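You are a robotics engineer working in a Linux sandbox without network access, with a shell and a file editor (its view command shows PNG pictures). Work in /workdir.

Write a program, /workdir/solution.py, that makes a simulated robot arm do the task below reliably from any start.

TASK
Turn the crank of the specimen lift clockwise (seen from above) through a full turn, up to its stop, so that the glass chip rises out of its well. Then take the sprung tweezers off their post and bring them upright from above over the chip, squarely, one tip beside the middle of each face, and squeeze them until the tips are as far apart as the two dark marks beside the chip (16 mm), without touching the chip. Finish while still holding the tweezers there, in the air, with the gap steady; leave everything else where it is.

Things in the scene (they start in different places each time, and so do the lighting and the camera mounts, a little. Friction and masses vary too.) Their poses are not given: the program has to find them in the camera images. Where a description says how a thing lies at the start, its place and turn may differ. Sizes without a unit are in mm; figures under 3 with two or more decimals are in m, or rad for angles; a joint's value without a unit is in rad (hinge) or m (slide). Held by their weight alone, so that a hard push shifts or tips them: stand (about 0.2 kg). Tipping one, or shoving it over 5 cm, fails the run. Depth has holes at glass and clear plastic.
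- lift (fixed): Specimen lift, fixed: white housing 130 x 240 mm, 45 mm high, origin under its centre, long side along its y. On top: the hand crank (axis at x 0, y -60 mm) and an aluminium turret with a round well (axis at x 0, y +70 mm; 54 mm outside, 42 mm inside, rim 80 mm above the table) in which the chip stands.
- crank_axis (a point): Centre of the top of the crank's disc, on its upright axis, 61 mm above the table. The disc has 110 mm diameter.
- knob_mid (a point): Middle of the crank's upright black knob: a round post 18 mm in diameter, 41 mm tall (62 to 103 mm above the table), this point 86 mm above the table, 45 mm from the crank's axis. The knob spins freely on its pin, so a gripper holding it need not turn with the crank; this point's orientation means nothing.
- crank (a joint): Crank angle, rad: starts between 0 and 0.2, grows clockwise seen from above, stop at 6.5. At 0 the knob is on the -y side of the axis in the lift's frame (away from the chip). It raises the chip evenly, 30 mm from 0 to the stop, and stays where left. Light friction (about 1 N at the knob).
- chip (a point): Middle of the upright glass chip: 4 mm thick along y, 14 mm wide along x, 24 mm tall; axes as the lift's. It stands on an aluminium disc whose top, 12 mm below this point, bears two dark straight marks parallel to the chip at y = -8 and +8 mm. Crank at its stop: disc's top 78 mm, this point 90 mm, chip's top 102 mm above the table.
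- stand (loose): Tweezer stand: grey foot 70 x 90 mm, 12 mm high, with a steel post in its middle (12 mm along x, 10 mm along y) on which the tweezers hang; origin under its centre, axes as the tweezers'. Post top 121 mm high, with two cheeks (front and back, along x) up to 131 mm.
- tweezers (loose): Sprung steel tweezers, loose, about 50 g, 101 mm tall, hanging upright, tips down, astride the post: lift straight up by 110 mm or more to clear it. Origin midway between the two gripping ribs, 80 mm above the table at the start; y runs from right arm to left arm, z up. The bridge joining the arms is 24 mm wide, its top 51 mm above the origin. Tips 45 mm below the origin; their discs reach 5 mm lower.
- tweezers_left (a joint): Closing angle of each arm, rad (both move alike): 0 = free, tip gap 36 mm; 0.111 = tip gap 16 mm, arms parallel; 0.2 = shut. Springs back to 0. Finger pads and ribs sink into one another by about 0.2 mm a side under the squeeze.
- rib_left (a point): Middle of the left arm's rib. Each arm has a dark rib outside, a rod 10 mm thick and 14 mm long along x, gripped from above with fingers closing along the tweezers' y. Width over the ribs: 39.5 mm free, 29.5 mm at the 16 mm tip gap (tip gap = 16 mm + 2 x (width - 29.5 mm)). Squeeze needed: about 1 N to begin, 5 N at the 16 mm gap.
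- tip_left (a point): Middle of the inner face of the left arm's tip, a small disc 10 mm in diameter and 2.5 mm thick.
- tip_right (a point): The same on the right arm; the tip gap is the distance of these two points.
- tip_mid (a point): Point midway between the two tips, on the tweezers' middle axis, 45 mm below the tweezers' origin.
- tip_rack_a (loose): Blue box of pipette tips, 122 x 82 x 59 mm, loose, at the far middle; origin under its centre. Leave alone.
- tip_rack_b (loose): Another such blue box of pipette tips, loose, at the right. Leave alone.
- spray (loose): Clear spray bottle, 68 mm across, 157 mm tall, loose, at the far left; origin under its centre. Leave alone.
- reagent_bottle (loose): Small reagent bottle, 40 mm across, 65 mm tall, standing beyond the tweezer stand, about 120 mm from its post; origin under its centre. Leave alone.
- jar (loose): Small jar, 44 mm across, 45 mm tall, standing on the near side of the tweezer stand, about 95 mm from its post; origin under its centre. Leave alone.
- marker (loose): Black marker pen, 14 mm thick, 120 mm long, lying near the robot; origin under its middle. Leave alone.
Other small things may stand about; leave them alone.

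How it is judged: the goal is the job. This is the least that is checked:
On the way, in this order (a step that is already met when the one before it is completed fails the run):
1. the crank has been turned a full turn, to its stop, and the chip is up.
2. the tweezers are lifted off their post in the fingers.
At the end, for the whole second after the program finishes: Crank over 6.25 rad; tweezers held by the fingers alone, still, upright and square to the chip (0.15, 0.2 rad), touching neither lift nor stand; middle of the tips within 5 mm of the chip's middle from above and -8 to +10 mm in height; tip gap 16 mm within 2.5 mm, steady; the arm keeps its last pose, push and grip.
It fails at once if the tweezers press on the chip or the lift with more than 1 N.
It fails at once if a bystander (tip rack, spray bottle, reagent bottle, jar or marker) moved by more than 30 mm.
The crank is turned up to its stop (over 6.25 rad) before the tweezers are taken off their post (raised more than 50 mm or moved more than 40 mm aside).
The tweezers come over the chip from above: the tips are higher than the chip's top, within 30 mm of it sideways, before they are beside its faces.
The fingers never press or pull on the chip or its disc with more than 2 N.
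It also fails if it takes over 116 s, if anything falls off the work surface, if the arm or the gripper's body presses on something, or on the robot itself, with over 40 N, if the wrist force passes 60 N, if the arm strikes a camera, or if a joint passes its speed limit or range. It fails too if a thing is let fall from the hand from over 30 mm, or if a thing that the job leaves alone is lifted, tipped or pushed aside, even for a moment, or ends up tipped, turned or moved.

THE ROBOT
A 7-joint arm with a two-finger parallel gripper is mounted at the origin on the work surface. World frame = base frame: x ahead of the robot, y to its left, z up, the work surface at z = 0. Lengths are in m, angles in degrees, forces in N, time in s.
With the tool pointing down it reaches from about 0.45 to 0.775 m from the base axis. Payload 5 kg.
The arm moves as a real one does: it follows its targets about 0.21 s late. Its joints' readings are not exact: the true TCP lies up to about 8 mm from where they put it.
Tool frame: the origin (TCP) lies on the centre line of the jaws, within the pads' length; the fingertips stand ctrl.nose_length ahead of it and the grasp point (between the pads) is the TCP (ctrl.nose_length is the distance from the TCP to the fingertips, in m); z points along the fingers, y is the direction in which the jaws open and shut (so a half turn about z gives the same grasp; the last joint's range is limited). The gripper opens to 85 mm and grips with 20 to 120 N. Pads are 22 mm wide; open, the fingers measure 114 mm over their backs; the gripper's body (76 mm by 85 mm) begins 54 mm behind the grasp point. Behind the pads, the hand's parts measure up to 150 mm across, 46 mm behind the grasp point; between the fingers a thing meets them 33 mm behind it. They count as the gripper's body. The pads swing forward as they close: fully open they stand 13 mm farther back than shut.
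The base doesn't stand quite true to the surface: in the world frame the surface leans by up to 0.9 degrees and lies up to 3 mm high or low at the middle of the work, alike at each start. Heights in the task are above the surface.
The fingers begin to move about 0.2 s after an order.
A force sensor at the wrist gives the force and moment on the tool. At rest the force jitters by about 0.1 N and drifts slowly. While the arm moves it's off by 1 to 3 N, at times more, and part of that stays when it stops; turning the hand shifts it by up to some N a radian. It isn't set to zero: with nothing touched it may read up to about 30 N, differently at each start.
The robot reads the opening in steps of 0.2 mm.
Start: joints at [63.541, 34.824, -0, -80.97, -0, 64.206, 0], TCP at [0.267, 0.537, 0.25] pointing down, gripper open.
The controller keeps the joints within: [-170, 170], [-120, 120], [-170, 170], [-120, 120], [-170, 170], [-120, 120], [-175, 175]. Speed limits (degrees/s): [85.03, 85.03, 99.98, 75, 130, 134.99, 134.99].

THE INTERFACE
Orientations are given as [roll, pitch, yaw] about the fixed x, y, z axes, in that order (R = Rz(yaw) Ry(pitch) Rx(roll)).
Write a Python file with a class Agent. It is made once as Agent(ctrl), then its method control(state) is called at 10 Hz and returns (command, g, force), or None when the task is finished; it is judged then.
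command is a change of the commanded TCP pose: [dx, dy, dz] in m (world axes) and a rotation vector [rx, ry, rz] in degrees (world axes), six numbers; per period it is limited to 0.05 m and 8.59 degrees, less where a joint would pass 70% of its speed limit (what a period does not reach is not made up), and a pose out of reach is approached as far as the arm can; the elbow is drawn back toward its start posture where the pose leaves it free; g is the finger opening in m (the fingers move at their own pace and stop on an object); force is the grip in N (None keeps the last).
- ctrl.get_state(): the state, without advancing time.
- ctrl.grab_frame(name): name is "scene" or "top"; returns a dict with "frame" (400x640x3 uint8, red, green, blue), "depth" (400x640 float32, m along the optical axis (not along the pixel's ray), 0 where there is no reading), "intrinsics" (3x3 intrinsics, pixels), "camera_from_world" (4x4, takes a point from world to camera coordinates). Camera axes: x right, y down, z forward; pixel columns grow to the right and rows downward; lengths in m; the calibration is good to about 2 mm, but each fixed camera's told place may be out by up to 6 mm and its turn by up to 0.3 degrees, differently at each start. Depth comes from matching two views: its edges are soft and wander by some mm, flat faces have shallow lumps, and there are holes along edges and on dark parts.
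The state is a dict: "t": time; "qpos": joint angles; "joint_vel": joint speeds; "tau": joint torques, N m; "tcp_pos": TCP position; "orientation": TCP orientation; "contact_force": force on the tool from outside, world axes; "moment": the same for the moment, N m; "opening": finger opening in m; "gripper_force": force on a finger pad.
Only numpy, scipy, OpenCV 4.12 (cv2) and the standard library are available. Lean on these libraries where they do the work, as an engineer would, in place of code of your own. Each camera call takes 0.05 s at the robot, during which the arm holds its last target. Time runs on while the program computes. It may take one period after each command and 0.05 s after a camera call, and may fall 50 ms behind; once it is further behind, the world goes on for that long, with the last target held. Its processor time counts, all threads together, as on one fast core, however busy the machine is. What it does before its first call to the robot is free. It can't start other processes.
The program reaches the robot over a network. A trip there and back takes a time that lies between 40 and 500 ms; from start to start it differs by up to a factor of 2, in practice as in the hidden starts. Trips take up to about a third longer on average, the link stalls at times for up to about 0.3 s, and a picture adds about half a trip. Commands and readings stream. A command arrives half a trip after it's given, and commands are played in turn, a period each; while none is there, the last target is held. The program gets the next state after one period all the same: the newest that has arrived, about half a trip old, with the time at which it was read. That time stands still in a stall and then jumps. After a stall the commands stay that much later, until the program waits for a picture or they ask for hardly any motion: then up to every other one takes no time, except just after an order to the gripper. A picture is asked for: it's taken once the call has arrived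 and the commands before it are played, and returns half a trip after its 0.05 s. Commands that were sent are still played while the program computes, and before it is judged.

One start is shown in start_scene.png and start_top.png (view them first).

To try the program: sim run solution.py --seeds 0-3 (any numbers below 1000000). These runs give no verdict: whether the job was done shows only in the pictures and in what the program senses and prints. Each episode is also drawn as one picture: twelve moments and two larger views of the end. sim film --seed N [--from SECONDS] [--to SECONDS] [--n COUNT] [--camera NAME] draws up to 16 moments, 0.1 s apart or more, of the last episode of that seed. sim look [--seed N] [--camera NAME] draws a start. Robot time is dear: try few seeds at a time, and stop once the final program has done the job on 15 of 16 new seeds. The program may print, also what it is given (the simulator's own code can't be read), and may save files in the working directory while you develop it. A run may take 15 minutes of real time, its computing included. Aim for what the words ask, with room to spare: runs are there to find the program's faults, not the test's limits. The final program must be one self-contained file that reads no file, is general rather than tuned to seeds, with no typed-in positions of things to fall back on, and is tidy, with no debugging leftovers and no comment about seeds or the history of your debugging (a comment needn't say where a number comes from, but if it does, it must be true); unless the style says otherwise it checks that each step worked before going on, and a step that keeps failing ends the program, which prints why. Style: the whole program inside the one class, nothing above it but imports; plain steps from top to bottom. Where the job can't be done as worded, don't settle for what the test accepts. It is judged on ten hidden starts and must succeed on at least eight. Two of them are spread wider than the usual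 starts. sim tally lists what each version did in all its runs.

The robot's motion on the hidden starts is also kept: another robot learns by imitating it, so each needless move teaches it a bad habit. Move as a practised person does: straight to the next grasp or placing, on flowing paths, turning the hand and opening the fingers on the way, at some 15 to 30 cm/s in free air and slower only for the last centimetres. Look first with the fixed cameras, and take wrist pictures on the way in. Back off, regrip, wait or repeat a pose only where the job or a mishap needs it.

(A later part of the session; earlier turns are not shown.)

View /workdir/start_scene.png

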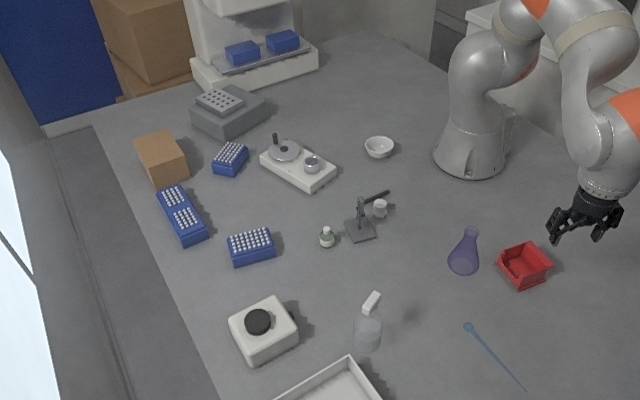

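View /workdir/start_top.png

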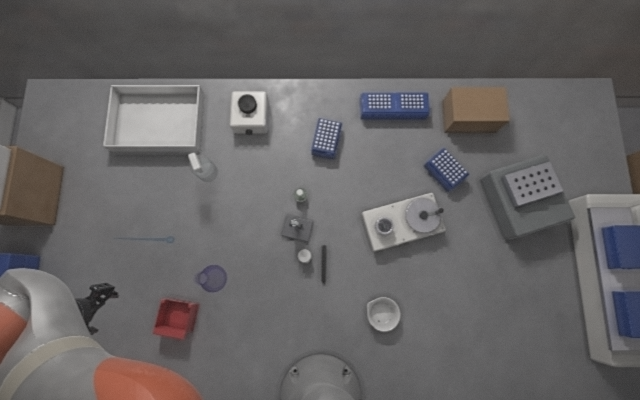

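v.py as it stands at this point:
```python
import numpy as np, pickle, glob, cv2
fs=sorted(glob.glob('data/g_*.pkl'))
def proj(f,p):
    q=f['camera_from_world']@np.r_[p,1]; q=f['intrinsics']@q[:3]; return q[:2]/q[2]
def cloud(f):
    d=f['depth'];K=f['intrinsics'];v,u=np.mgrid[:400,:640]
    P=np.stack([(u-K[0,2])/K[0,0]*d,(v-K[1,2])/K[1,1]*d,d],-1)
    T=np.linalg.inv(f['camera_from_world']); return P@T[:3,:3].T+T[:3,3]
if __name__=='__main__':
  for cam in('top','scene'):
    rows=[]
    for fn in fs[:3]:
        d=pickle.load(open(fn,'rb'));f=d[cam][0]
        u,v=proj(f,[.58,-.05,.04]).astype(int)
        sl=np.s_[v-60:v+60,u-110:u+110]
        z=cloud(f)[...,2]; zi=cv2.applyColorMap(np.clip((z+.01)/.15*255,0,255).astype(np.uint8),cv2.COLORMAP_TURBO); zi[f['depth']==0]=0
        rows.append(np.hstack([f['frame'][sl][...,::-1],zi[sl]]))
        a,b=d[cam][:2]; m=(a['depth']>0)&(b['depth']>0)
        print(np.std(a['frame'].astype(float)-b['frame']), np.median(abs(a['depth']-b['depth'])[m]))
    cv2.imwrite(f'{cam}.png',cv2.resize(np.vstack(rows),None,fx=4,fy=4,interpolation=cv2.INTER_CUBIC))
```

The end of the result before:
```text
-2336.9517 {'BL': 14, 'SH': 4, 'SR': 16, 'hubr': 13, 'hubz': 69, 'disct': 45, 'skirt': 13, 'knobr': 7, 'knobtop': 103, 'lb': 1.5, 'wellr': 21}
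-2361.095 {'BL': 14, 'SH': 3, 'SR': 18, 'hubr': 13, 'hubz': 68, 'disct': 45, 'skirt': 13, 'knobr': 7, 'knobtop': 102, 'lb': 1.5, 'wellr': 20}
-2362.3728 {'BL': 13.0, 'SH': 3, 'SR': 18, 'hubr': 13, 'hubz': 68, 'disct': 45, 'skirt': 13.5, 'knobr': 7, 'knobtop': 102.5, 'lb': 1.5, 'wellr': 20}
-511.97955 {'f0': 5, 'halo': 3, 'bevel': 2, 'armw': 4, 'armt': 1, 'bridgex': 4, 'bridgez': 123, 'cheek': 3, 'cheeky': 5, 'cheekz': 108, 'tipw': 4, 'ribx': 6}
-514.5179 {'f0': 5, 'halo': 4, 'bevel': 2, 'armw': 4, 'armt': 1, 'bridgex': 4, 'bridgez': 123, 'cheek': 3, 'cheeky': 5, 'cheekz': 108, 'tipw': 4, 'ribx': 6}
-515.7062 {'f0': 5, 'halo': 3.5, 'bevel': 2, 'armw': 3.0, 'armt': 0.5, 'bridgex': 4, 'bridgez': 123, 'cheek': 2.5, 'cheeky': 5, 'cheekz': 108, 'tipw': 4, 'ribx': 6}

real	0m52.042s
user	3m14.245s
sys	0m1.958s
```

```bash
cd /workdir; python3 - <<'E'
s=open('exp1_body.py').read()
i=s.index("        s.g=.05\n")
s=s[:i].replace("e1_","e3_")+'''        s.g=0
        for x,y in((.42,.32),(.64,.24),(.63,.03),(.47,-.08),(.68,-.33),(.44,-.36)):
            z=.019+.0042+.0045*y+.005*(x-.52)
            yield from s.move([x,y,.22,0],.3); yield from s.move([x,y,z+.003,0],.3)
            yield from s.touch('z',np.array([0,0,-1.]),.0001); yield from s.move([x,y,.22,0],.3)
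'''
open('exp3.py','w').write(open('per.py').read()+s)
E
python3 - <<'E'
from v import *
d=pickle.load(open(fs[1],'rb'));f=d['top'][0];im=f['frame'][...,::-1].copy()
for x,y in((.42,.32),(.64,.24),(.63,.03),(.47,-.08),(.68,-.33),(.44,-.36)): cv2.circle(im,tuple(proj(f,[x,y,0]).astype(int).tolist()),8,(0,0,255))
cv2.imwrite('a.png',cv2.resize(im,None,fx=2,fy=2))
E
```

View /workdir/a.png

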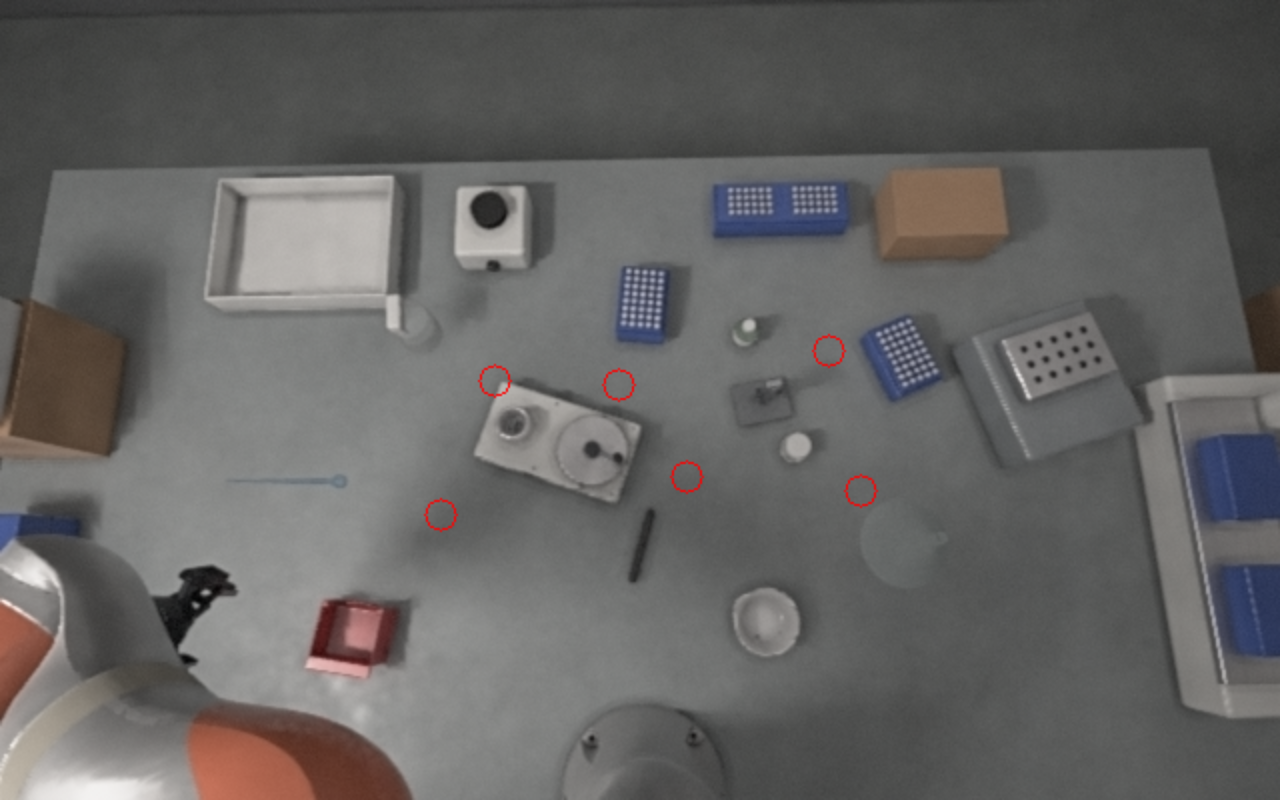

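```bash
cd /workdir; sed -i 's/for x,y in((.42,.32).*/for x,y in((.40,.30),(.70,.17),(.63,-.08),(.46,-.10),(.66,-.32),(.50,-.36)):/' exp3.py; sim run exp3.py --seeds 0; python3 - <<'E'
import pickle,glob,numpy as np
d=pickle.load(open(glob.glob('data/e3_*')[0],'rb'))
P=[];L=d['log']
for i in range(1,len(L)):
    if L[i][0]['gripper_force']>.3 and L[i-1][0]['gripper_force']<=.3 and L[i][0]['tcp_pos'][2]<.04: P.append(L[i][0]['tcp_pos']-[0,0,.019])
P=np.array(P);print(P)
P=np.r_[P,[[.512,.095,.0043],[.62,-.215,.004],[.505,.239,.0052],[.542,-.193,.0032],[.47,.187,.0044]]]
A=np.c_[P[:,:2],np.ones(len(P))];c=np.linalg.lstsq(A,P[:,2],rcond=None)[0];print(c,((A@c-P[:,2])*1e3).round(2))
E
```

```text
seed 0: ran (55.0 s, 0.42 s of it while the program computed)
  peaks (forces smoothed over 0.04 s; joint_speed as a share of its limit): {'wrist_N': 33.64, 'joint_speed': 0.7}
  printed:
    [ 0.52387189  0.12779878 -0.339524  ] [ 0.59582739 -0.20526317  0.21793416]
    z [0.4    0.3    0.0236] [0.4    0.3    0.0229 0.    ] [-2.  -0.6 12.8]
    z [0.7    0.17   0.0257] [0.7   0.17  0.025 0.   ] [-2.  -0.5  6.3]
    z [ 0.63   -0.08    0.0234] [ 0.63   -0.08    0.0227  0.    ] [-1.3  0.3  3.6]
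    z [ 0.4661 -0.0994  0.0214] [ 0.46   -0.1     0.0208  0.    ] [-1.2 -0.4  7. ]
    z [ 0.6555 -0.3071  0.0231] [ 0.66   -0.32    0.0222  0.    ] [-1.4  0.4  5.5]
    z [ 0.4982 -0.3465  0.0214] [ 0.5    -0.36    0.0203  0.    ] [-2.5  1.3 11. ]
seed 0 drawn, picture: /workdir/pics/film_26_0.png
1 run
[[ 0.40001517  0.30001345  0.00461783]
 [ 0.70000928  0.17000397  0.00673918]
 [ 0.63000683 -0.08000322  0.00444261]
 [ 0.46613541 -0.09939376  0.00248281]
 [ 0.65553394 -0.30709172  0.00414762]
 [ 0.49820751 -0.34652499  0.00245499]]
[ 0.01001436  0.00493359 -0.0011688 ] [-0.3  -0.06  0.3   0.53 -0.27 -0.34  0.13 -0.02 -0.13  0.11  0.06]
```

```bash
cd /workdir; cat > solution.py <<'E'
import cv2
import numpy as np
from scipy import ndimage


class Agent:
    """Cranks the chip up, then holds the tweezers round it at a 16 mm gap.

    The cameras and the arm each err by several mm, so things are placed relative to the hand:
    the scene camera sees both, and the crank, once gripped, settles the distance along its
    line of sight. A pose is [x, y, yaw] for a thing and [x, y, z, yaw] for the hand.
    Lengths are in m, except in the solid models, which are in mm.
    """

    # The surface as the arm's joints put it, z = a x + b y + c, measured by touching it.
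    SURFACE = np.array([0.0100, 0.0049, -0.0012])
    STIFFNESS = np.array([1e4, 1e4, 4.5e4])  # N/m of the arm at the fingers, measured
    OPEN = 0.054          # finger opening on the way to a grasp
    GRIP = 20.0           # N
    CRANK_RADIUS = 0.045
    CRANK_STOP = 6.5
    KNOB_HEIGHT = 0.095   # of the TCP while it holds the knob
    RIB_AHEAD = 0.010     # ribs ahead of the TCP: on the pads, with the bridge clear of the palm
    CARRY = 0.0335        # opening that holds the tweezers with their tips still wide
    SQUEEZED = 0.0291     # 29.5 mm over the ribs, less what the pads sink in

    class Failed(Exception):
        """A step did not work."""

    def __init__(self, ctrl):
        self.ctrl = ctrl
        self.state = ctrl.get_state()
        self.target = self.hand_pose()
        self.opening = self.state["opening"]
        self.surface = self.SURFACE.copy()
        self.steps = self.job()

    def control(self, state):
        self.state = state
        try:
            target = next(self.steps)
        except StopIteration:
            return None
        except self.Failed as reason:
            print("Stopped:", reason)
            return None
        change, self.target = target - self.target, target.copy()
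        return np.r_[change[:3], 0, 0, np.degrees(change[3])], self.opening, self.GRIP

    # ------------------------------------------------------------------ the job

    def job(self):
        self.find_things()
        yield from self.grip_knob()
        yield from self.turn_crank()
        yield from self.grip_tweezers()
        yield from self.bring_over_chip()
        yield from self.squeeze()
        print("Done: the chip is up and the tweezers are held round it.")

    def find_things(self):
        """Find the lift (with its crank angle) and the stand, as the scene camera sees them."""
        top, scene = self.picture("top"), self.picture("scene")
        heights = self.height_map(top)

        lift_top = self.fit_lift(top, np.r_[self.spot_lift(heights), 0.1])
        self.lift = self.fit_lift(scene, lift_top)
        self.between_cameras = np.r_[(self.lift - lift_top)[:2], 0]
        self.require(abs(self.lift[2] - lift_top[2]) < 0.04, "the cameras disagree on the lift")
        self.lift[2] = (self.lift[2] + lift_top[2]) / 2

        spot = self.spot_stand(heights)
        views = [(top, np.zeros(3)), (scene, self.between_cameras)]
        trials = []
        for yaw in np.radians(np.arange(-90, 90, 6)):
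            guess = np.r_[spot, yaw]
            trials.append([self.match(view, self.stand_model(view, guess), guess + shift, 5)
                           for view, shift in views])
        best = max(trials, key=lambda pair: pair[0][0] + pair[1][0])
        self.require(best[0][0] + best[1][0] > 0.5, "the tweezer stand was not found")
        stand_top, self.stand = [
            self.refine(view, lambda pose: self.stand_model(view, pose), guess, [0.001, 0.001, 0.025])
            for (view, _), (_, guess) in zip(views, best)]
        apart = self.stand - stand_top - self.between_cameras
        self.require(np.hypot(*apart[:2]) < 0.012 and abs(apart[2]) < 0.15,
                     "the cameras disagree on the stand")
        self.stand[2] = (self.stand[2] + stand_top[2]) / 2

        # Arm position minus seen position; to begin with, trust both cameras alike.
        self.offset = -self.between_cameras[:2] / 2

    def grip_knob(self):
        """Come down over the knob and close on it along the crank's radius."""
        crank = self.lift[3]
        knob = np.array([0, -0.060]) - self.CRANK_RADIUS * np.array([np.sin(crank), np.cos(crank)])
        above = self.hand_at(self.lift, knob, 0.145, -crank)
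        yield from self.glide(self.route(above, 0.215), self.OPEN)
        yield from self.sight_hand()

        grasp = self.hand_at(self.lift, knob, self.KNOB_HEIGHT, -crank)
        yield from self.glide([(grasp + [0, 0, 0.030, 0], 0.12), (grasp, 0.10)], 0.036)
        yield from self.settle()
        self.no_load = self.state["contact_force"].copy()
        yield from self.set_fingers(0.012, 8)
        yield from self.wait_until(lambda: self.state["gripper_force"] > 10, 20,
                                   "the fingers did not close on the knob")
        self.require(0.015 < self.state["opening"] < 0.026, "the knob is not between the pads")

    def turn_crank(self):
        """Lead the knob round its circle, yielding to the load, and feel for the stop."""
        angle, yaw = self.lift[3], self.target[3]
        outward = lambda a: self.turn(self.lift[2]) @ [-np.sin(a), -np.cos(a), 0]
        spoke = lambda a: self.CRANK_RADIUS * (outward(a) + [0, 0, self.surface[:2] @ outward(a)[:2]])
        centre = self.target[:3] - spoke(angle)
        expected, across = centre.copy(), outward(angle)

        speed = 0.0  # rad per period
        while True:
            load = self.state["contact_force"] - self.no_load
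            left = self.CRANK_STOP - 0.07 - angle
            if left < 0.02 and -load @ outward(angle + np.pi / 2) > 5:
                break
            self.require(np.linalg.norm(load) < 45, "the crank jams")
            self.require(self.state["opening"] > 0.015, "the knob slipped out of the fingers")
            self.require(angle < self.CRANK_STOP + 0.2, "the crank's stop was not felt")
            if left > 0:
                centre += 0.07 * load / self.STIFFNESS
            speed = min(speed + 0.012, 0.13, max(0.005, np.sqrt(0.016 * max(left - 0.03, 0))))
            angle += speed
            yield np.r_[centre + spoke(angle), yaw]

        # Where the axis really lay along the closing direction tells how far off the assumed
        # height of the hand was, since the camera mixes the two up.
        rise = np.clip((centre - expected) @ across / (self.slant @ across[:2]), -0.010, 0.010)
        self.surface[2] += rise
        self.offset += rise * self.slant
        self.rise = rise

        self.opening = self.OPEN
        yield from self.hold(3)

    def grip_tweezers(self):
        """Go over the stand, come down astride the tweezers and pinch their ribs lightly."""
        self.offset_at_lift = self.offset.copy()
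        above = self.hand_at(self.stand, (0, 0), 0.170)
        yield from self.glide(self.route(above, 0.190, rise_to=0.150))
        yield from self.sight_hand()

        grasp = self.hand_at(self.stand, (0, 0), 0.080 + self.RIB_AHEAD)
        yield from self.glide([(grasp + [0, 0, 0.055, 0], 0.12), (grasp, 0.12)])
        yield from self.set_fingers(self.CARRY, 8)
        yield from self.wait_until(lambda: self.state["opening"] < self.CARRY + 0.001, 20,
                                   "the fingers did not close on the tweezers")
        self.require(self.holds_tweezers(), "the tweezers are not between the pads")

    def bring_over_chip(self):
        """Lift the tweezers off the post, line them up above the chip and lower them."""
        self.offset = self.offset_at_lift.copy()
        chip, height = (0, 0.070), 0.091 + 0.045 + self.RIB_AHEAD
        above = self.hand_at(self.lift, chip, height + 0.035)
        yield from self.glide(self.route(above, 0.215, rise_to=0.230))
        yield from self.sight_hand()
        self.require(self.holds_tweezers(), "the tweezers were lost on the way")

        final = self.hand_at(self.lift, chip, height)
        yield from self.glide([(final + [0, 0, 0.025, 0], 0.05), (final, 0.05)])

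    def squeeze(self):
        """Close the tips to the marks and check that they stay there."""
        yield from self.set_fingers(self.SQUEEZED, 6)
        yield from self.settle()
        yield from self.wait_until(lambda: abs(self.state["opening"] - self.SQUEEZED) < 0.0004, 20,
                                   "the tweezers did not close to the marks")
        self.require(self.holds_tweezers(), "the tweezers slipped while squeezed")

    # ------------------------------------------------------------------ checks

    def require(self, condition, reason):
        if not condition:
            raise self.Failed(reason)

    def wait_until(self, condition, periods, reason):
        while not condition():
            periods -= 1
            self.require(periods >= 0, reason)
            yield self.target

    def holds_tweezers(self):
        return 1.0 < self.state["gripper_force"] < 12.0

    # ------------------------------------------------------------------ motion

    def hand_pose(self):
        return np.r_[self.state["tcp_pos"], np.radians(self.state["orientation"][2])]

    def hand_at(self, thing, point, height, turn=0.0):
        """Hand pose over a point in a thing's frame, with the TCP this far above the surface."""
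        xy = thing[:2] + self.turn(thing[2])[:2, :2] @ point + self.offset
        return np.r_[xy, self.surface @ np.r_[xy, 1] + height, thing[2] + turn]

    def route(self, goal, cruise, rise_to=None):
        """Legs (pose, speed) to a goal: straight up if asked, across above everything, down."""
        start, legs = self.target.copy(), []
        if rise_to is not None:
            start[2] = rise_to
            legs.append((start, 0.15))
        length = np.linalg.norm((goal - start)[:2])
        middle, near = (start + goal) / 2, goal + (start - goal) * min(0.3, 0.05 / length)
        middle[:2] *= max(1, 0.46 / np.linalg.norm(middle[:2]))  # stay within the elbow's range
        middle[2], near[2], near[3] = max(middle[2], cruise), cruise, goal[3]
        return legs + [(middle, 0.25), (near, 0.25), (goal, 0.18)]

    def glide(self, legs, opening=None):
        """Follow the legs in one flowing motion, setting the fingers on the way."""
        poses = np.array([self.target] + [pose for pose, _ in legs])
        lengths = np.linalg.norm(np.diff(poses, axis=0) * [1, 1, 1, 0.2], axis=1)
        times = np.r_[0, np.cumsum(lengths / [speed for _, speed in legs])]
        ticks = np.arange(-0.2, times[-1] + 0.4, 0.1)
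        path = np.column_stack([np.interp(ticks, times, column) for column in poses.T])
        window = np.hanning(9)[1:-1]
        path = ndimage.convolve1d(path, window / window.sum(), axis=0, mode="nearest")
        openings = np.linspace(self.opening, opening or self.opening, len(path))
        for pose, self.opening in zip(path, openings):
            yield pose

    def hold(self, periods):
        for _ in range(periods):
            yield self.target

    def set_fingers(self, opening, periods):
        for self.opening in np.linspace(self.opening, opening, periods + 1)[1:]:
            yield self.target

    def settle(self):
        """Wait for the arm to arrive."""
        yield from self.wait_until(lambda: np.linalg.norm((self.hand_pose() - self.target)[:3]) < 0.001,
                                   25, "the arm did not reach its target")

    # ------------------------------------------------------------------ finding things

    def picture(self, camera):
        view = self.ctrl.grab_frame(camera)
        view["gray"] = view["frame"].astype(np.float32).mean(axis=2)
        view["eye"] = np.linalg.inv(view["camera_from_world"])[:3, 3]
        return view

    MAP_CORNER, MAP_CELL, MAP_SIZE = np.array([0.25, -0.55]), 0.005, (130, 220)

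    def height_map(self, view):
        """Heights above the surface on a grid over the arm's reach; -1 where nothing is seen."""
        v, u = np.nonzero(view["depth"])
        rays = np.c_[u, v, np.ones(len(u))] @ np.linalg.inv(view["intrinsics"]).T
        points = rays * view["depth"][v, u, None] @ view["camera_from_world"][:3, :3] + view["eye"]
        cells = np.round((points[:, :2] - self.MAP_CORNER) / self.MAP_CELL).astype(int)
        inside = ((cells >= 0) & (cells < self.MAP_SIZE)).all(axis=1)
        height = (points[:, 2] - points[:, :2] @ self.surface[:2])[inside]
        height -= np.median(height[abs(height) < 0.03])
        heights = np.full(self.MAP_SIZE, -1, np.float32)
        np.maximum.at(heights, tuple(cells[inside].T), height)
        return heights

    def spot_lift(self, heights):
        """Rough pose at which the lift's relief best matches the height map."""
        seen = (heights > -1).astype(np.float32)
        relief = np.clip(heights, 0, 0.1)
        grid = np.stack(np.mgrid[-30:31, -30:31], axis=-1) * self.MAP_CELL
        spread = lambda image, kernel: cv2.filter2D(image, -1, kernel, borderType=cv2.BORDER_CONSTANT)
        trials = []
        for yaw in np.radians(np.arange(-180, 180, 6)):
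            x, y = np.moveaxis(grid @ self.turn(yaw)[:2, :2], -1, 0)
            model = 0.045 * ((abs(x) < 0.065) & (abs(y) < 0.120))
            model[np.hypot(x, y + 0.060) < 0.055] = 0.061
            model[np.hypot(x, y - 0.070) < 0.027] = 0.072
            area = 1.0 * ((abs(x) < 0.085) & (abs(y) < 0.140))
            error = (spread(relief ** 2, area) - 2 * spread(relief, model) + spread(seen, model ** 2)
                     + (area.sum() - spread(seen, area)) * 0.02 ** 2) / area.sum()
            cell = np.unravel_index(error.argmin(), error.shape)
            trials.append((error[cell], *(self.MAP_CORNER + np.array(cell) * self.MAP_CELL), yaw))
        error, *pose = min(trials)
        self.require(error < 0.018 ** 2, "the lift was not found")
        return np.array(pose)

    def spot_stand(self, heights):
        """Rough place of the stand: a slim peak of its height with clear space round it."""
        radius = np.hypot(*np.mgrid[-12:13, -12:13]) * self.MAP_CELL
        ring = 1.0 * ((radius > 0.04) & (radius < 0.06))
        peak = ndimage.gaussian_filter(1.0 * ((heights > 0.095) & (heights < 0.145)), 1.3)
        crowded = ndimage.convolve(1.0 * (heights > 0.03), ring / ring.sum())
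        too_tall = ndimage.maximum_filter(heights, 9) > 0.150
        score = peak - 2 * crowded - too_tall
        return self.MAP_CORNER + np.array(np.unravel_index(score.argmax(), score.shape)) * self.MAP_CELL

    def fit_lift(self, view, guess):
        """The lift's pose and crank angle in one picture."""
        score, guess = max((self.match(view, self.lift_model(guess), guess + [0, 0, turn, 0], 10)
                            for turn in np.arange(-2, 3) * 0.035), key=lambda trial: trial[0])
        self.require(score > 0.15, "the lift was not recognised")
        return self.refine(view, self.lift_model, guess, [0.001, 0.001, 0.01, 0.025])

    def sight_hand(self):
        """Find the resting hand in the scene camera, and so the offset from camera to arm here."""
        yield from self.hold(3)
        view = self.picture("scene")
        self.state = self.ctrl.get_state()
        if np.linalg.norm(self.hand_pose() - self.target) > 0.002:  # late, or slowed by a joint limit
            yield from self.hold(10)
            view = self.picture("scene")
            self.state = self.ctrl.get_state()
            self.target = self.hand_pose()
        hand = self.hand_pose()
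        height = hand[2] - self.surface @ np.r_[hand[:2], 1]
        model = self.hand_model(view, hand, 1000 * height, 1000 * self.state["opening"])
        score, seen = self.match(view, model, np.r_[hand[:2] - self.offset, hand[3]], 10)
        self.require(score > 0.25, "the hand was not recognised")
        seen = self.refine(view, lambda pose: model, seen, [0.001, 0.001])
        self.offset = hand[:2] - seen[:2]
        # How the offset would change if the surface lay higher than assumed.
        self.slant = (view["eye"][:2] - seen[:2]) / (view["eye"][2] - hand[2] - 0.07)

    # ------------------------------------------------------------------ solid models (mm)
    # A model is a list of parts (drawing order, prism, shade of the ends, shade of the sides),
    # the shades being relative to the surroundings. A prism is two rings of corners.

    @staticmethod
    def prism(ring, low, high):
        return np.stack([np.c_[ring, np.full(len(ring), z)] for z in (low, high)])

    def box(self, half_x, half_y, low, high, y=0.0):
        return self.prism(np.array([[1, 1], [-1, 1], [-1, -1], [1, -1]]) * [half_x, half_y] + [0, y], low, high)

    def cylinder(self, radius, low, high, centre=(0, 0), corners=24):
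        a = (np.arange(corners) + 0.5) * 2 * np.pi / corners
        return self.prism(radius * np.c_[np.cos(a), np.sin(a)] + centre, low, high)

    def link(self, start, end, radius, half_x):
        """A bar with round ends between two (y, z) points."""
        a = np.arctan2(end[1] - start[1], end[0] - start[0]) + np.linspace(-np.pi / 2, np.pi / 2, 4)
        cap = radius * np.c_[np.cos(a), np.sin(a)]
        return self.prism(np.r_[end + cap, start - cap], -half_x, half_x)[..., [2, 0, 1]]

    def lift_model(self, pose):
        knob = (-45 * np.sin(pose[3]), -60 - 45 * np.cos(pose[3]))
        return [(0, self.box(65, 120, 13, 45), 0.5, 0.0),                   # housing
                (1, self.box(63.5, 118.5, 45, 45), 0.5, 0.0),               # its top inside the bevel
                (2, self.cylinder(55, 45, 61, (0, -60), 32), 0.3, -0.1),    # crank disc
                (3, self.cylinder(13, 61, 68, (0, -60)), -0.7, -0.7),       # hub
                (4, self.cylinder(8, 62, 103, knob), -0.7, -0.8),           # knob
                (4, self.cylinder(27, 45, 80, (0, 70)), 0.5, 0.1),          # turret
                (5, self.cylinder(20.5, 80, 80, (0, 70)), -0.2, 0.0)]       # well

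    def near_side(self, view, pose):
        """+1 if the camera is on a thing's +y side, else -1."""
        return np.sign((view["eye"][:2] - pose[:2]) @ self.turn(pose[-1])[:2, 1])

    def tweezers_model(self, near, height, gap):
        """The arms and ribs, the ribs being at the given height."""
        parts = []
        for side in (-1, 1):
            y = lambda up: side * (9.75 + (gap - 16) / 180 * (45 - up))
            arm = np.stack([self.box(4, 0.7, height - 50, 0, y(-50))[0], self.box(3.5, 0.7, 0, height + 45, y(45))[1]])
            rib = self.cylinder(5, -6, 6, (y(0), height), 8)[..., [2, 0, 1]]
            parts += [(side * near, arm, -0.2, -0.2), (1.1 * side * near, rib, -0.8, -0.8)]
        return parts

    def stand_model(self, view, pose):
        return [(-4, self.box(38.5, 48.5, 0, 0), -0.1, 0.0),                # contact shadow
                (-3, self.box(35, 45, 5, 12), -0.2, -0.45),                 # foot
                (-2, self.box(33, 43, 12, 12), -0.07, 0.0),                 # its top inside the bevel
                (0, self.box(6, 5, 12, 121), -0.3, -0.3),                   # post
                (0.5, self.box(8.5, 5, 108, 131), 0.1, -0.2),               # cheeks
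                (2, self.box(4, 12, 123, 131), 0.35, -0.1),                 # the tweezers' bridge
                *self.tweezers_model(self.near_side(view, pose), 80, 36)]

    def hand_model(self, view, hand, height, opening):
        """The gripper with its TCP at the given height; sizes fitted to its silhouette."""
        shut = (54 - opening) / 2
        knuckle = np.array([61.5 - 0.25 * shut, 79 - 0.55 * shut])
        outer, inner = np.array([53 - shut, 32.5 - 0.3 * shut]), np.array([31 - shut, 36 - 0.3 * shut])
        finger = [self.box(9, 6.5, -15 - 0.3 * shut, 31, 32 - shut),
                  self.link(np.array([13, 82]), inner, 6, 15), self.link(outer, inner, 6, 12),
                  self.link(np.array([28, 78]), knuckle - [4, 5], 6.5, 9.5), self.link(knuckle, outer, 5, 12)]
        body = self.cylinder(37, 81, 111)
        body[0] *= [0.5, 1, 1]
        near = self.near_side(view, hand)
        dark = [(2 * side * near, part * [side, side, 1]) for side in (-1, 1) for part in finger]
        dark += [(0, self.box(11, 25, 51, 100)), (3, body), (4, self.cylinder(37, 111, 154.5))]
        parts = [(order, part, -0.65, -0.65) for order, part in dark] + [(5, self.cylinder(38, 154.5, 175), 0, 0)]
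        return [(order, part + [0, 0, height], ends, sides) for order, part, ends, sides in parts]

    # ------------------------------------------------------------------ fitting a model to a picture

    FINE = 4  # drawing cells per pixel, each way

    @staticmethod
    def turn(yaw):
        return cv2.Rodrigues(np.array([0.0, 0.0, yaw]))[0]

    def pixels(self, view, pose, points):
        """Where points of a model, standing on the surface at a pose, fall in the picture."""
        world = points / 1000 @ self.turn(pose[2]).T + [pose[0], pose[1], self.surface @ np.r_[pose[:2], 1]]
        world[..., 2] += (world[..., :2] - pose[:2]) @ self.surface[:2]
        camera = view["camera_from_world"]
        rays = (world @ camera[:3, :3].T + camera[:3, 3]) @ view["intrinsics"].T
        return rays[..., :2] / rays[..., 2:]

    def window(self, view, model, pose, margin):
        """[left, top, width, height] of the part of the picture that holds a model."""
        uv = self.pixels(view, pose, np.vstack([part[1].reshape(-1, 3) for part in model]))
        corner = np.floor(uv.min(axis=0) - margin)
        return np.r_[corner, np.ceil(uv.max(axis=0) + margin) - corner].astype(int)

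    def draw(self, view, model, pose, window):
        """A fine image of face numbers, and each face's usual shade."""
        faces, shades = np.zeros(window[[3, 2]] * self.FINE, np.uint8), [0.0]
        for _, prism, ends, sides in sorted(model, key=lambda part: part[0]):
            uv = (self.pixels(view, pose, prism) - window[:2] + 0.5) * self.FINE - 0.5
            after = np.roll(uv, -1, axis=1)
            walls = np.stack([uv[0], after[0], after[1], uv[1]], axis=1)
            quarters = np.arange(len(walls)) * 4 // len(walls)
            for outline, number in [*zip(walls, quarters), (uv[1], 4), (uv[0, ::-1], 4)]:
                if cv2.contourArea(outline.astype(np.float32), True) < 0:  # faces the camera
                    cv2.fillConvexPoly(faces, np.round(outline * 16).astype(np.int32),
                                       int(len(shades) + number), cv2.LINE_8, 4)
            shades += [sides] * 4 + [ends]
        return faces, np.array(shades, np.float32)

    @staticmethod
    def detail(image, drawn=False):
        """An image without its slow shading; a drawn one is first softened as the camera's are."""
        blur = lambda source, sigma: cv2.GaussianBlur(source, (0, 0), sigma)
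        if drawn:
            image = blur(image, 0.65)
            image = 1.3 * image - 0.3 * blur(image, 1.8)
        return blur(image, 0.5) - blur(image, 2.0)

    def paint(self, faces, shades):
        return self.detail(cv2.resize(shades[faces], None, fx=1 / self.FINE, fy=1 / self.FINE,
                                      interpolation=cv2.INTER_AREA), drawn=True)

    def crop(self, view, window):
        patch = cv2.getRectSubPix(view["gray"], window[2:].tolist(), (window[:2] + (window[2:] - 1) / 2).tolist())
        return self.detail(patch / np.median(patch))

    def match(self, view, model, pose, reach):
        """Slide a model up to `reach` pixels over the picture; the best likeness and its pose."""
        window = self.window(view, model, pose, 3)
        template = self.paint(*self.draw(view, model, pose, window))
        image = self.crop(view, window + np.array([-1, -1, 2, 2]) * reach)
        scores = cv2.matchTemplate(np.tanh(image / 0.06), np.tanh(template / 0.06), cv2.TM_CCORR_NORMED)
        _, score, _, place = cv2.minMaxLoc(scores)
        middle = np.mean([part[1].mean(axis=(0, 1)) for part in model], axis=0)
        uv = self.pixels(view, pose, middle + np.array([[0, 0, 0], [1, 0, 0], [0, 1, 0]]))
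        shift = np.linalg.solve((uv[1:] - uv[0]).T, np.array(place) - reach) / 1000
        return score, np.r_[pose[:2] + self.turn(pose[2])[:2, :2] @ shift, pose[2:]]

    def refine(self, view, model_at, pose, steps):
        """Robust Gauss-Newton fit of the first len(steps) pose values, each face's shade being free."""
        pose, nudges = pose.copy(), np.eye(len(steps), len(pose)) * np.c_[steps]
        window = self.window(view, model_at(pose), pose, 5)
        image = self.crop(view, window)
        pixel = np.arange(image.size).reshape(image.shape).repeat(self.FINE, 0).repeat(self.FINE, 1)
        drawn = lambda at: self.draw(view, model_at(at), at, window)
        weights = np.ones(image.size)

        def solve(columns, wanted):
            weighted = columns.T * weights
            return np.linalg.solve(weighted @ columns + 0.02 * np.eye(columns.shape[1]), weighted @ wanted)

        for _ in range(8):
            faces, usual = drawn(pose)
            cover = np.bincount((pixel * len(usual) + faces).ravel(), minlength=image.size * len(usual))
            cover = cover.reshape(*image.shape, -1).astype(np.float32) / self.FINE ** 2
            shown = cover.any(axis=(0, 1))
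            basis = self.detail(np.ascontiguousarray(cover[..., shown]), drawn=True).reshape(image.size, -1)
            shades = usual.copy()
            for _ in range(2):
                shades[shown] = usual[shown] + solve(basis, image.ravel() - basis @ usual[shown])
                misfit = image.ravel() - basis @ shades[shown]
                weights = 1 / (1 + (misfit / 0.04) ** 2)
            slopes = [(self.paint(drawn(pose + nudge)[0], shades)
                       - self.paint(drawn(pose - nudge)[0], shades)).ravel() / 2 for nudge in nudges]
            change = solve(np.column_stack([10 * slope for slope in slopes] + [basis]), misfit)[:len(steps)]
            pose += np.clip(14 * change, -2, 2) @ nudges
        return pose
E
cat > t10.py <<'E'
from v import *
from solution import Agent
import time
np.set_printoptions(suppress=True,linewidth=170,precision=2)
class C:
    def __init__(s,fr,st): s.fr=fr;s.st=st
    def get_state(s): return s.st
    def grab_frame(s,n): return dict(s.fr[n])
if __name__=='__main__':
  for fn in sorted(glob.glob('data/e2_*')):
    d=pickle.load(open(fn,'rb'));c=C({p[1]:p[2] for p in d['pics'][:2]},d['pics'][0][3]);a=Agent(c);t=time.time();a.find_things();print('time',time.time()-t,a.lift*1e3,a.offset*1e3)
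    T={}
    for n in 'xy':
        i,j,dr=d['marks'][n];T[n]=next(l[0]['tcp_pos'] for l in d['log'][i:j] if l[0]['gripper_force']>.3)
    R=a.turn(a.lift[2])[:2,:2]
    # flat pad side (11 mm) against the housing
    print(' touch offset in lift frame',1e3*np.array([(T['x'][:2]-a.lift[:2])@R[:,0]+.076,(T['y'][:2]-a.lift[:2])@R[:,1]-.131]))
    o=a.offset.copy()
    for name,cam,f,st,cmd in d['pics'][2:]:
        c.fr={'scene':f};c.st=st;a.target=cmd.copy();a.offset=o.copy();t=time.time()
        list(a.sight_hand());print('  ',name,round(cmd[3],2),a.offset@R*1e3,round(time.time()-t,2))
E
OMP_NUM_THREADS=1 python3 t10.py
```

```text
time 0.9690108299255371 [ 510.43  157.91 -295.54   54.43] [-2.48 -2.56]
 touch offset in lift frame [ 6.38 -1.33]
   stand 0.01 [4.71 4.58] 0.09
   knob -0.3 [6.42 4.21] 0.09
   yaw -1.05 [5.83 4.15] 0.09
   yaw -0.7 [5.59 5.14] 0.08
   yaw -0.35 [5.72 4.26] 0.09
   yaw 0.0 [5.98 4.62] 0.09
   yaw 0.35 [5.67 4.87] 0.1
   yaw 0.7 [5.16 4.54] 0.1
   yaw 1.05 [5.26 3.76] 0.1
   yaw 1.57 [5.59 4.47] 0.1
   yaw 2.09 [5.79 4.19] 0.09
   disc -0.3 [6.94 3.6 ] 0.08
   tx -0.3 [7.2  4.16] 0.08
   ty 1.27 [6.15 2.29] 0.09
time 0.9903838634490967 [ 543.43  215.07 -285.75  135.46] [ 0.21 -6.59]
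 touch offset in lift frame [  3.18 -14.81]
   stand 0.06 [  3.58 -17.27] 0.09
   knob -0.29 [  3.02 -11.85] 0.09
   yaw -1.05 [  3.03 -14.25] 0.09
   yaw -0.7 [  3.02 -13.42] 0.08
   yaw -0.35 [  2.48 -13.23] 0.1
   yaw 0.0 [  2.74 -13.01] 0.09
   yaw 0.35 [  2.87 -14.01] 0.09
   yaw 0.7 [  2.13 -13.65] 0.1
   yaw 1.05 [  2.34 -14.91] 0.1
   yaw 1.57 [  3.27 -13.64] 0.1
   yaw 2.09 [  3.21 -13.58] 0.08
   disc -0.29 [  2.66 -10.16] 0.08
   tx -0.29 [  2.86 -10.04] 0.08
   ty 1.29 [ 3.99 -9.01] 0.1
time 0.9685995578765869 [ 592.4  -203.49   54.89   34.23] [-3.42 -5.21]
 touch offset in lift frame [ -5.39 -11.09]
   stand -0.02 [-0.44 -3.92] 0.09
   knob 0.06 [-2.66 -3.68] 0.08
   yaw -1.05 [ 0.04 -2.02] 0.09
   yaw -0.7 [-0.03 -1.57] 0.08
   yaw -0.35 [-0.75 -1.41] 0.09
   yaw 0.0 [ 0.06 -1.55] 0.09
   yaw 0.35 [-0.3  -2.13] 0.1
   yaw 0.7 [-0.57 -1.77] 0.09
   yaw 1.05 [-0.5  -2.16] 0.09
   yaw 1.57 [-0.12 -2.17] 0.1
   yaw 2.09 [ 0.15 -2.16] 0.09
   disc 0.06 [-0.77 -2.24] 0.08
   tx 0.06 [ 0.07 -1.51] 0.08
   ty 1.63 [-0.14 -3.1 ] 0.09
```

```bash
cd /workdir; cat > ov.py <<'E'
import cv2,numpy as np
def overlay(a,view,items,centre,w=50,h=60,k=8):
    win=np.r_[np.round(centre).astype(int)-[w,h],2*w,2*h]
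    im=view['frame'][win[1]:win[1]+win[3],win[0]:win[0]+win[2],::-1].astype(float);im=np.clip(im*130/np.median(im),0,255).astype(np.uint8)
    im=cv2.resize(im,None,fx=k,fy=k,interpolation=cv2.INTER_CUBIC);F=a.FINE;a.FINE=k
    for (m,p),col in zip(items,[(0,0,255),(0,255,0),(255,128,0)]):
        f,_=a.draw(view,m,p,win);f=(f.astype(int)+4)//5 if len(m)<10 else (f>0)*1
        e=(f!=np.roll(f,1,0))|(f!=np.roll(f,1,1));im[e]=col
    a.FINE=F;return im
E
cat > t11.py <<'E'
from t10 import *
from ov import *
I=[[],[]]
for fn in sorted(glob.glob('data/e2_*')):
    d=pickle.load(open(fn,'rb'));c=C({p[1]:p[2] for p in d['pics'][:2]},d['pics'][0][3]);a=Agent(c);a.find_things()
    for r,(name,cam,f,st,cmd) in enumerate((d['pics'][3],d['pics'][-1])):
        c.fr={'scene':f};c.st=st;a.target=cmd.copy();list(a.sight_hand());v=a.picture('scene');h=a.hand_pose()
        m=a.hand_model(v,h,1e3*(h[2]-a.surface@np.r_[h[:2],1]),1e3*st['opening'])
        I[r].append(overlay(a,v,[(m,np.r_[h[:2]-a.offset,h[3]]),(a.lift_model(a.lift),a.lift)],proj(v,h[:3])-[0,10],40,45))
cv2.imwrite('a.png',np.vstack([np.hstack(i) for i in I]))
E
python3 t11.py
```

View /workdir/a.png

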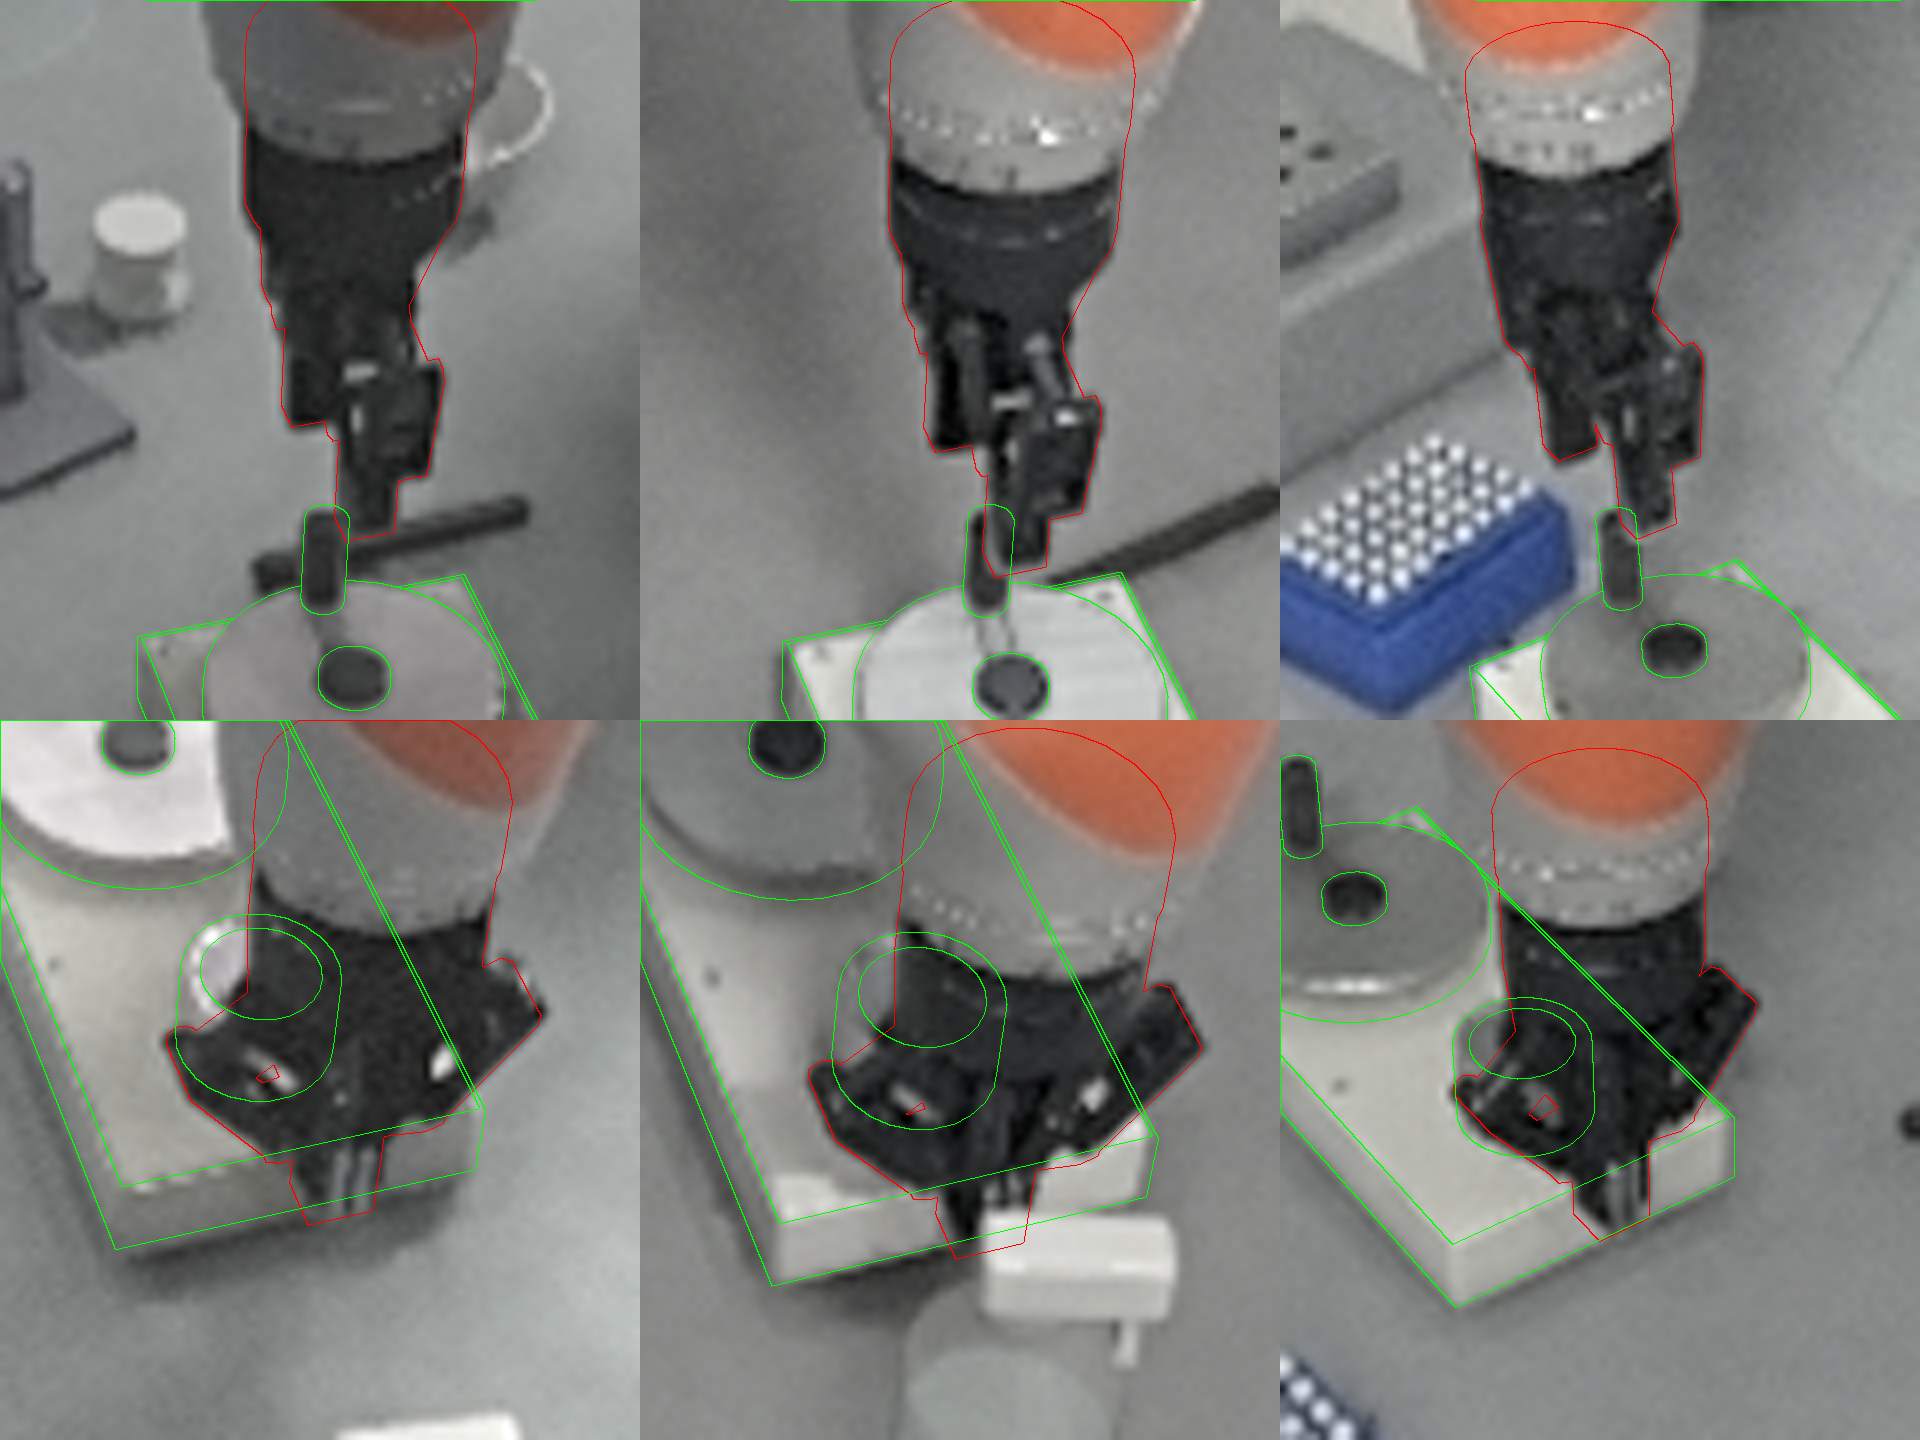

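```bash
cd /workdir; python3 - <<'E'
s=open('solution.py').read()
s=s.replace("part + [0, 0, height], ends","part + [0, 0, height + 4.5], ends")
open('solution.py','w').write(s)
E
cat > dev_tail.py <<'E'

import pickle
Base=Agent
class Agent(Base):
    def __init__(s,ctrl):
        s.log=[];s.pics=[];s.phase='';s.notes={};Base.__init__(s,ctrl)
    def picture(s,c):
        v=Base.picture(s,c);s.pics.append((s.phase,c,{k:v[k] for k in('frame','depth','intrinsics','camera_from_world')},s.ctrl.get_state(),s.target.copy()));return v
    def sight_hand(s,*a,**k):
        r=yield from Base.sight_hand(s,*a,**k);s.notes[s.phase]=(s.offset.copy(),s.surface.copy());print(' ',s.phase,'t',round(s.state['t'],1),'offset',(s.offset*1e3).round(1));return r
    def save(s):
        s.notes.update(lift=s.lift,stand=s.stand,rise=getattr(s,'rise',None))
        pickle.dump(dict(log=s.log,pics=s.pics,notes=s.notes),open('data/r_%d_%d.pkl'%(s.lift[0]*200,s.lift[1]*200),'wb'))
    def job(s):
        s.find_things();print('r_%d_%d'%(s.lift[0]*200,s.lift[1]*200),s.lift.round(3),s.stand.round(3))
        for n in('grip_knob','turn_crank','grip_tweezers','bring_over_chip','squeeze'):
            s.phase=n;yield from getattr(s,n)()
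            if n=='turn_crank':print('  rise',round(s.rise*1e3,2))
        print('  done',round(s.state['t'],1),s.state['opening'],round(s.state['gripper_force'],2))
        s.phase='end';s.picture('scene');s.picture('scene');s.save()
        yield from s.extra()
    def extra(s):
        return;yield
    def control(s,st):
        r=Base.control(s,st);s.log.append((s.phase,st,s.target.copy(),s.opening))
        if r is None: s.save()
        return r
E
cat solution.py dev_tail.py > dev.py; sim run dev.py --seeds 0-1
```

```text
seed 0: ran (11.7 s, 1.01 s of it while the program computed)
  peaks (forces smoothed over 0.04 s; joint_speed as a share of its limit): {'wrist_N': 45.63, 'joint_speed': 0.31}
  printed:
    r_104_26 [ 0.52   0.131 -0.339  0.079] [ 0.584 -0.203  0.175]
      grip_knob t 6.7 offset [ 8.6 -1.9]
    Stopped: the crank jams
seed 1: ran (37.5 s, 1.18 s of it while the program computed)
  peaks (forces smoothed over 0.04 s; joint_speed as a share of its limit): {'wrist_N': 23.08, 'joint_speed': 0.43}
  printed:
    r_123_-35 [ 0.618 -0.177  0.316  0.104] [ 0.649  0.22  -0.249]
      grip_knob t 7.8 offset [ -6.7 -19.9]
      rise -0.03
      grip_tweezers t 24.8 offset [ -6.1 -10.8]
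      bring_over_chip t 31.8 offset [ -7.1 -16.5]
      done 34.6 0.02916 4.99
seed 0 drawn, picture: /workdir/pics/film_28_0.png
seed 1 drawn, picture: /workdir/pics/film_28_1.png
2 run
```

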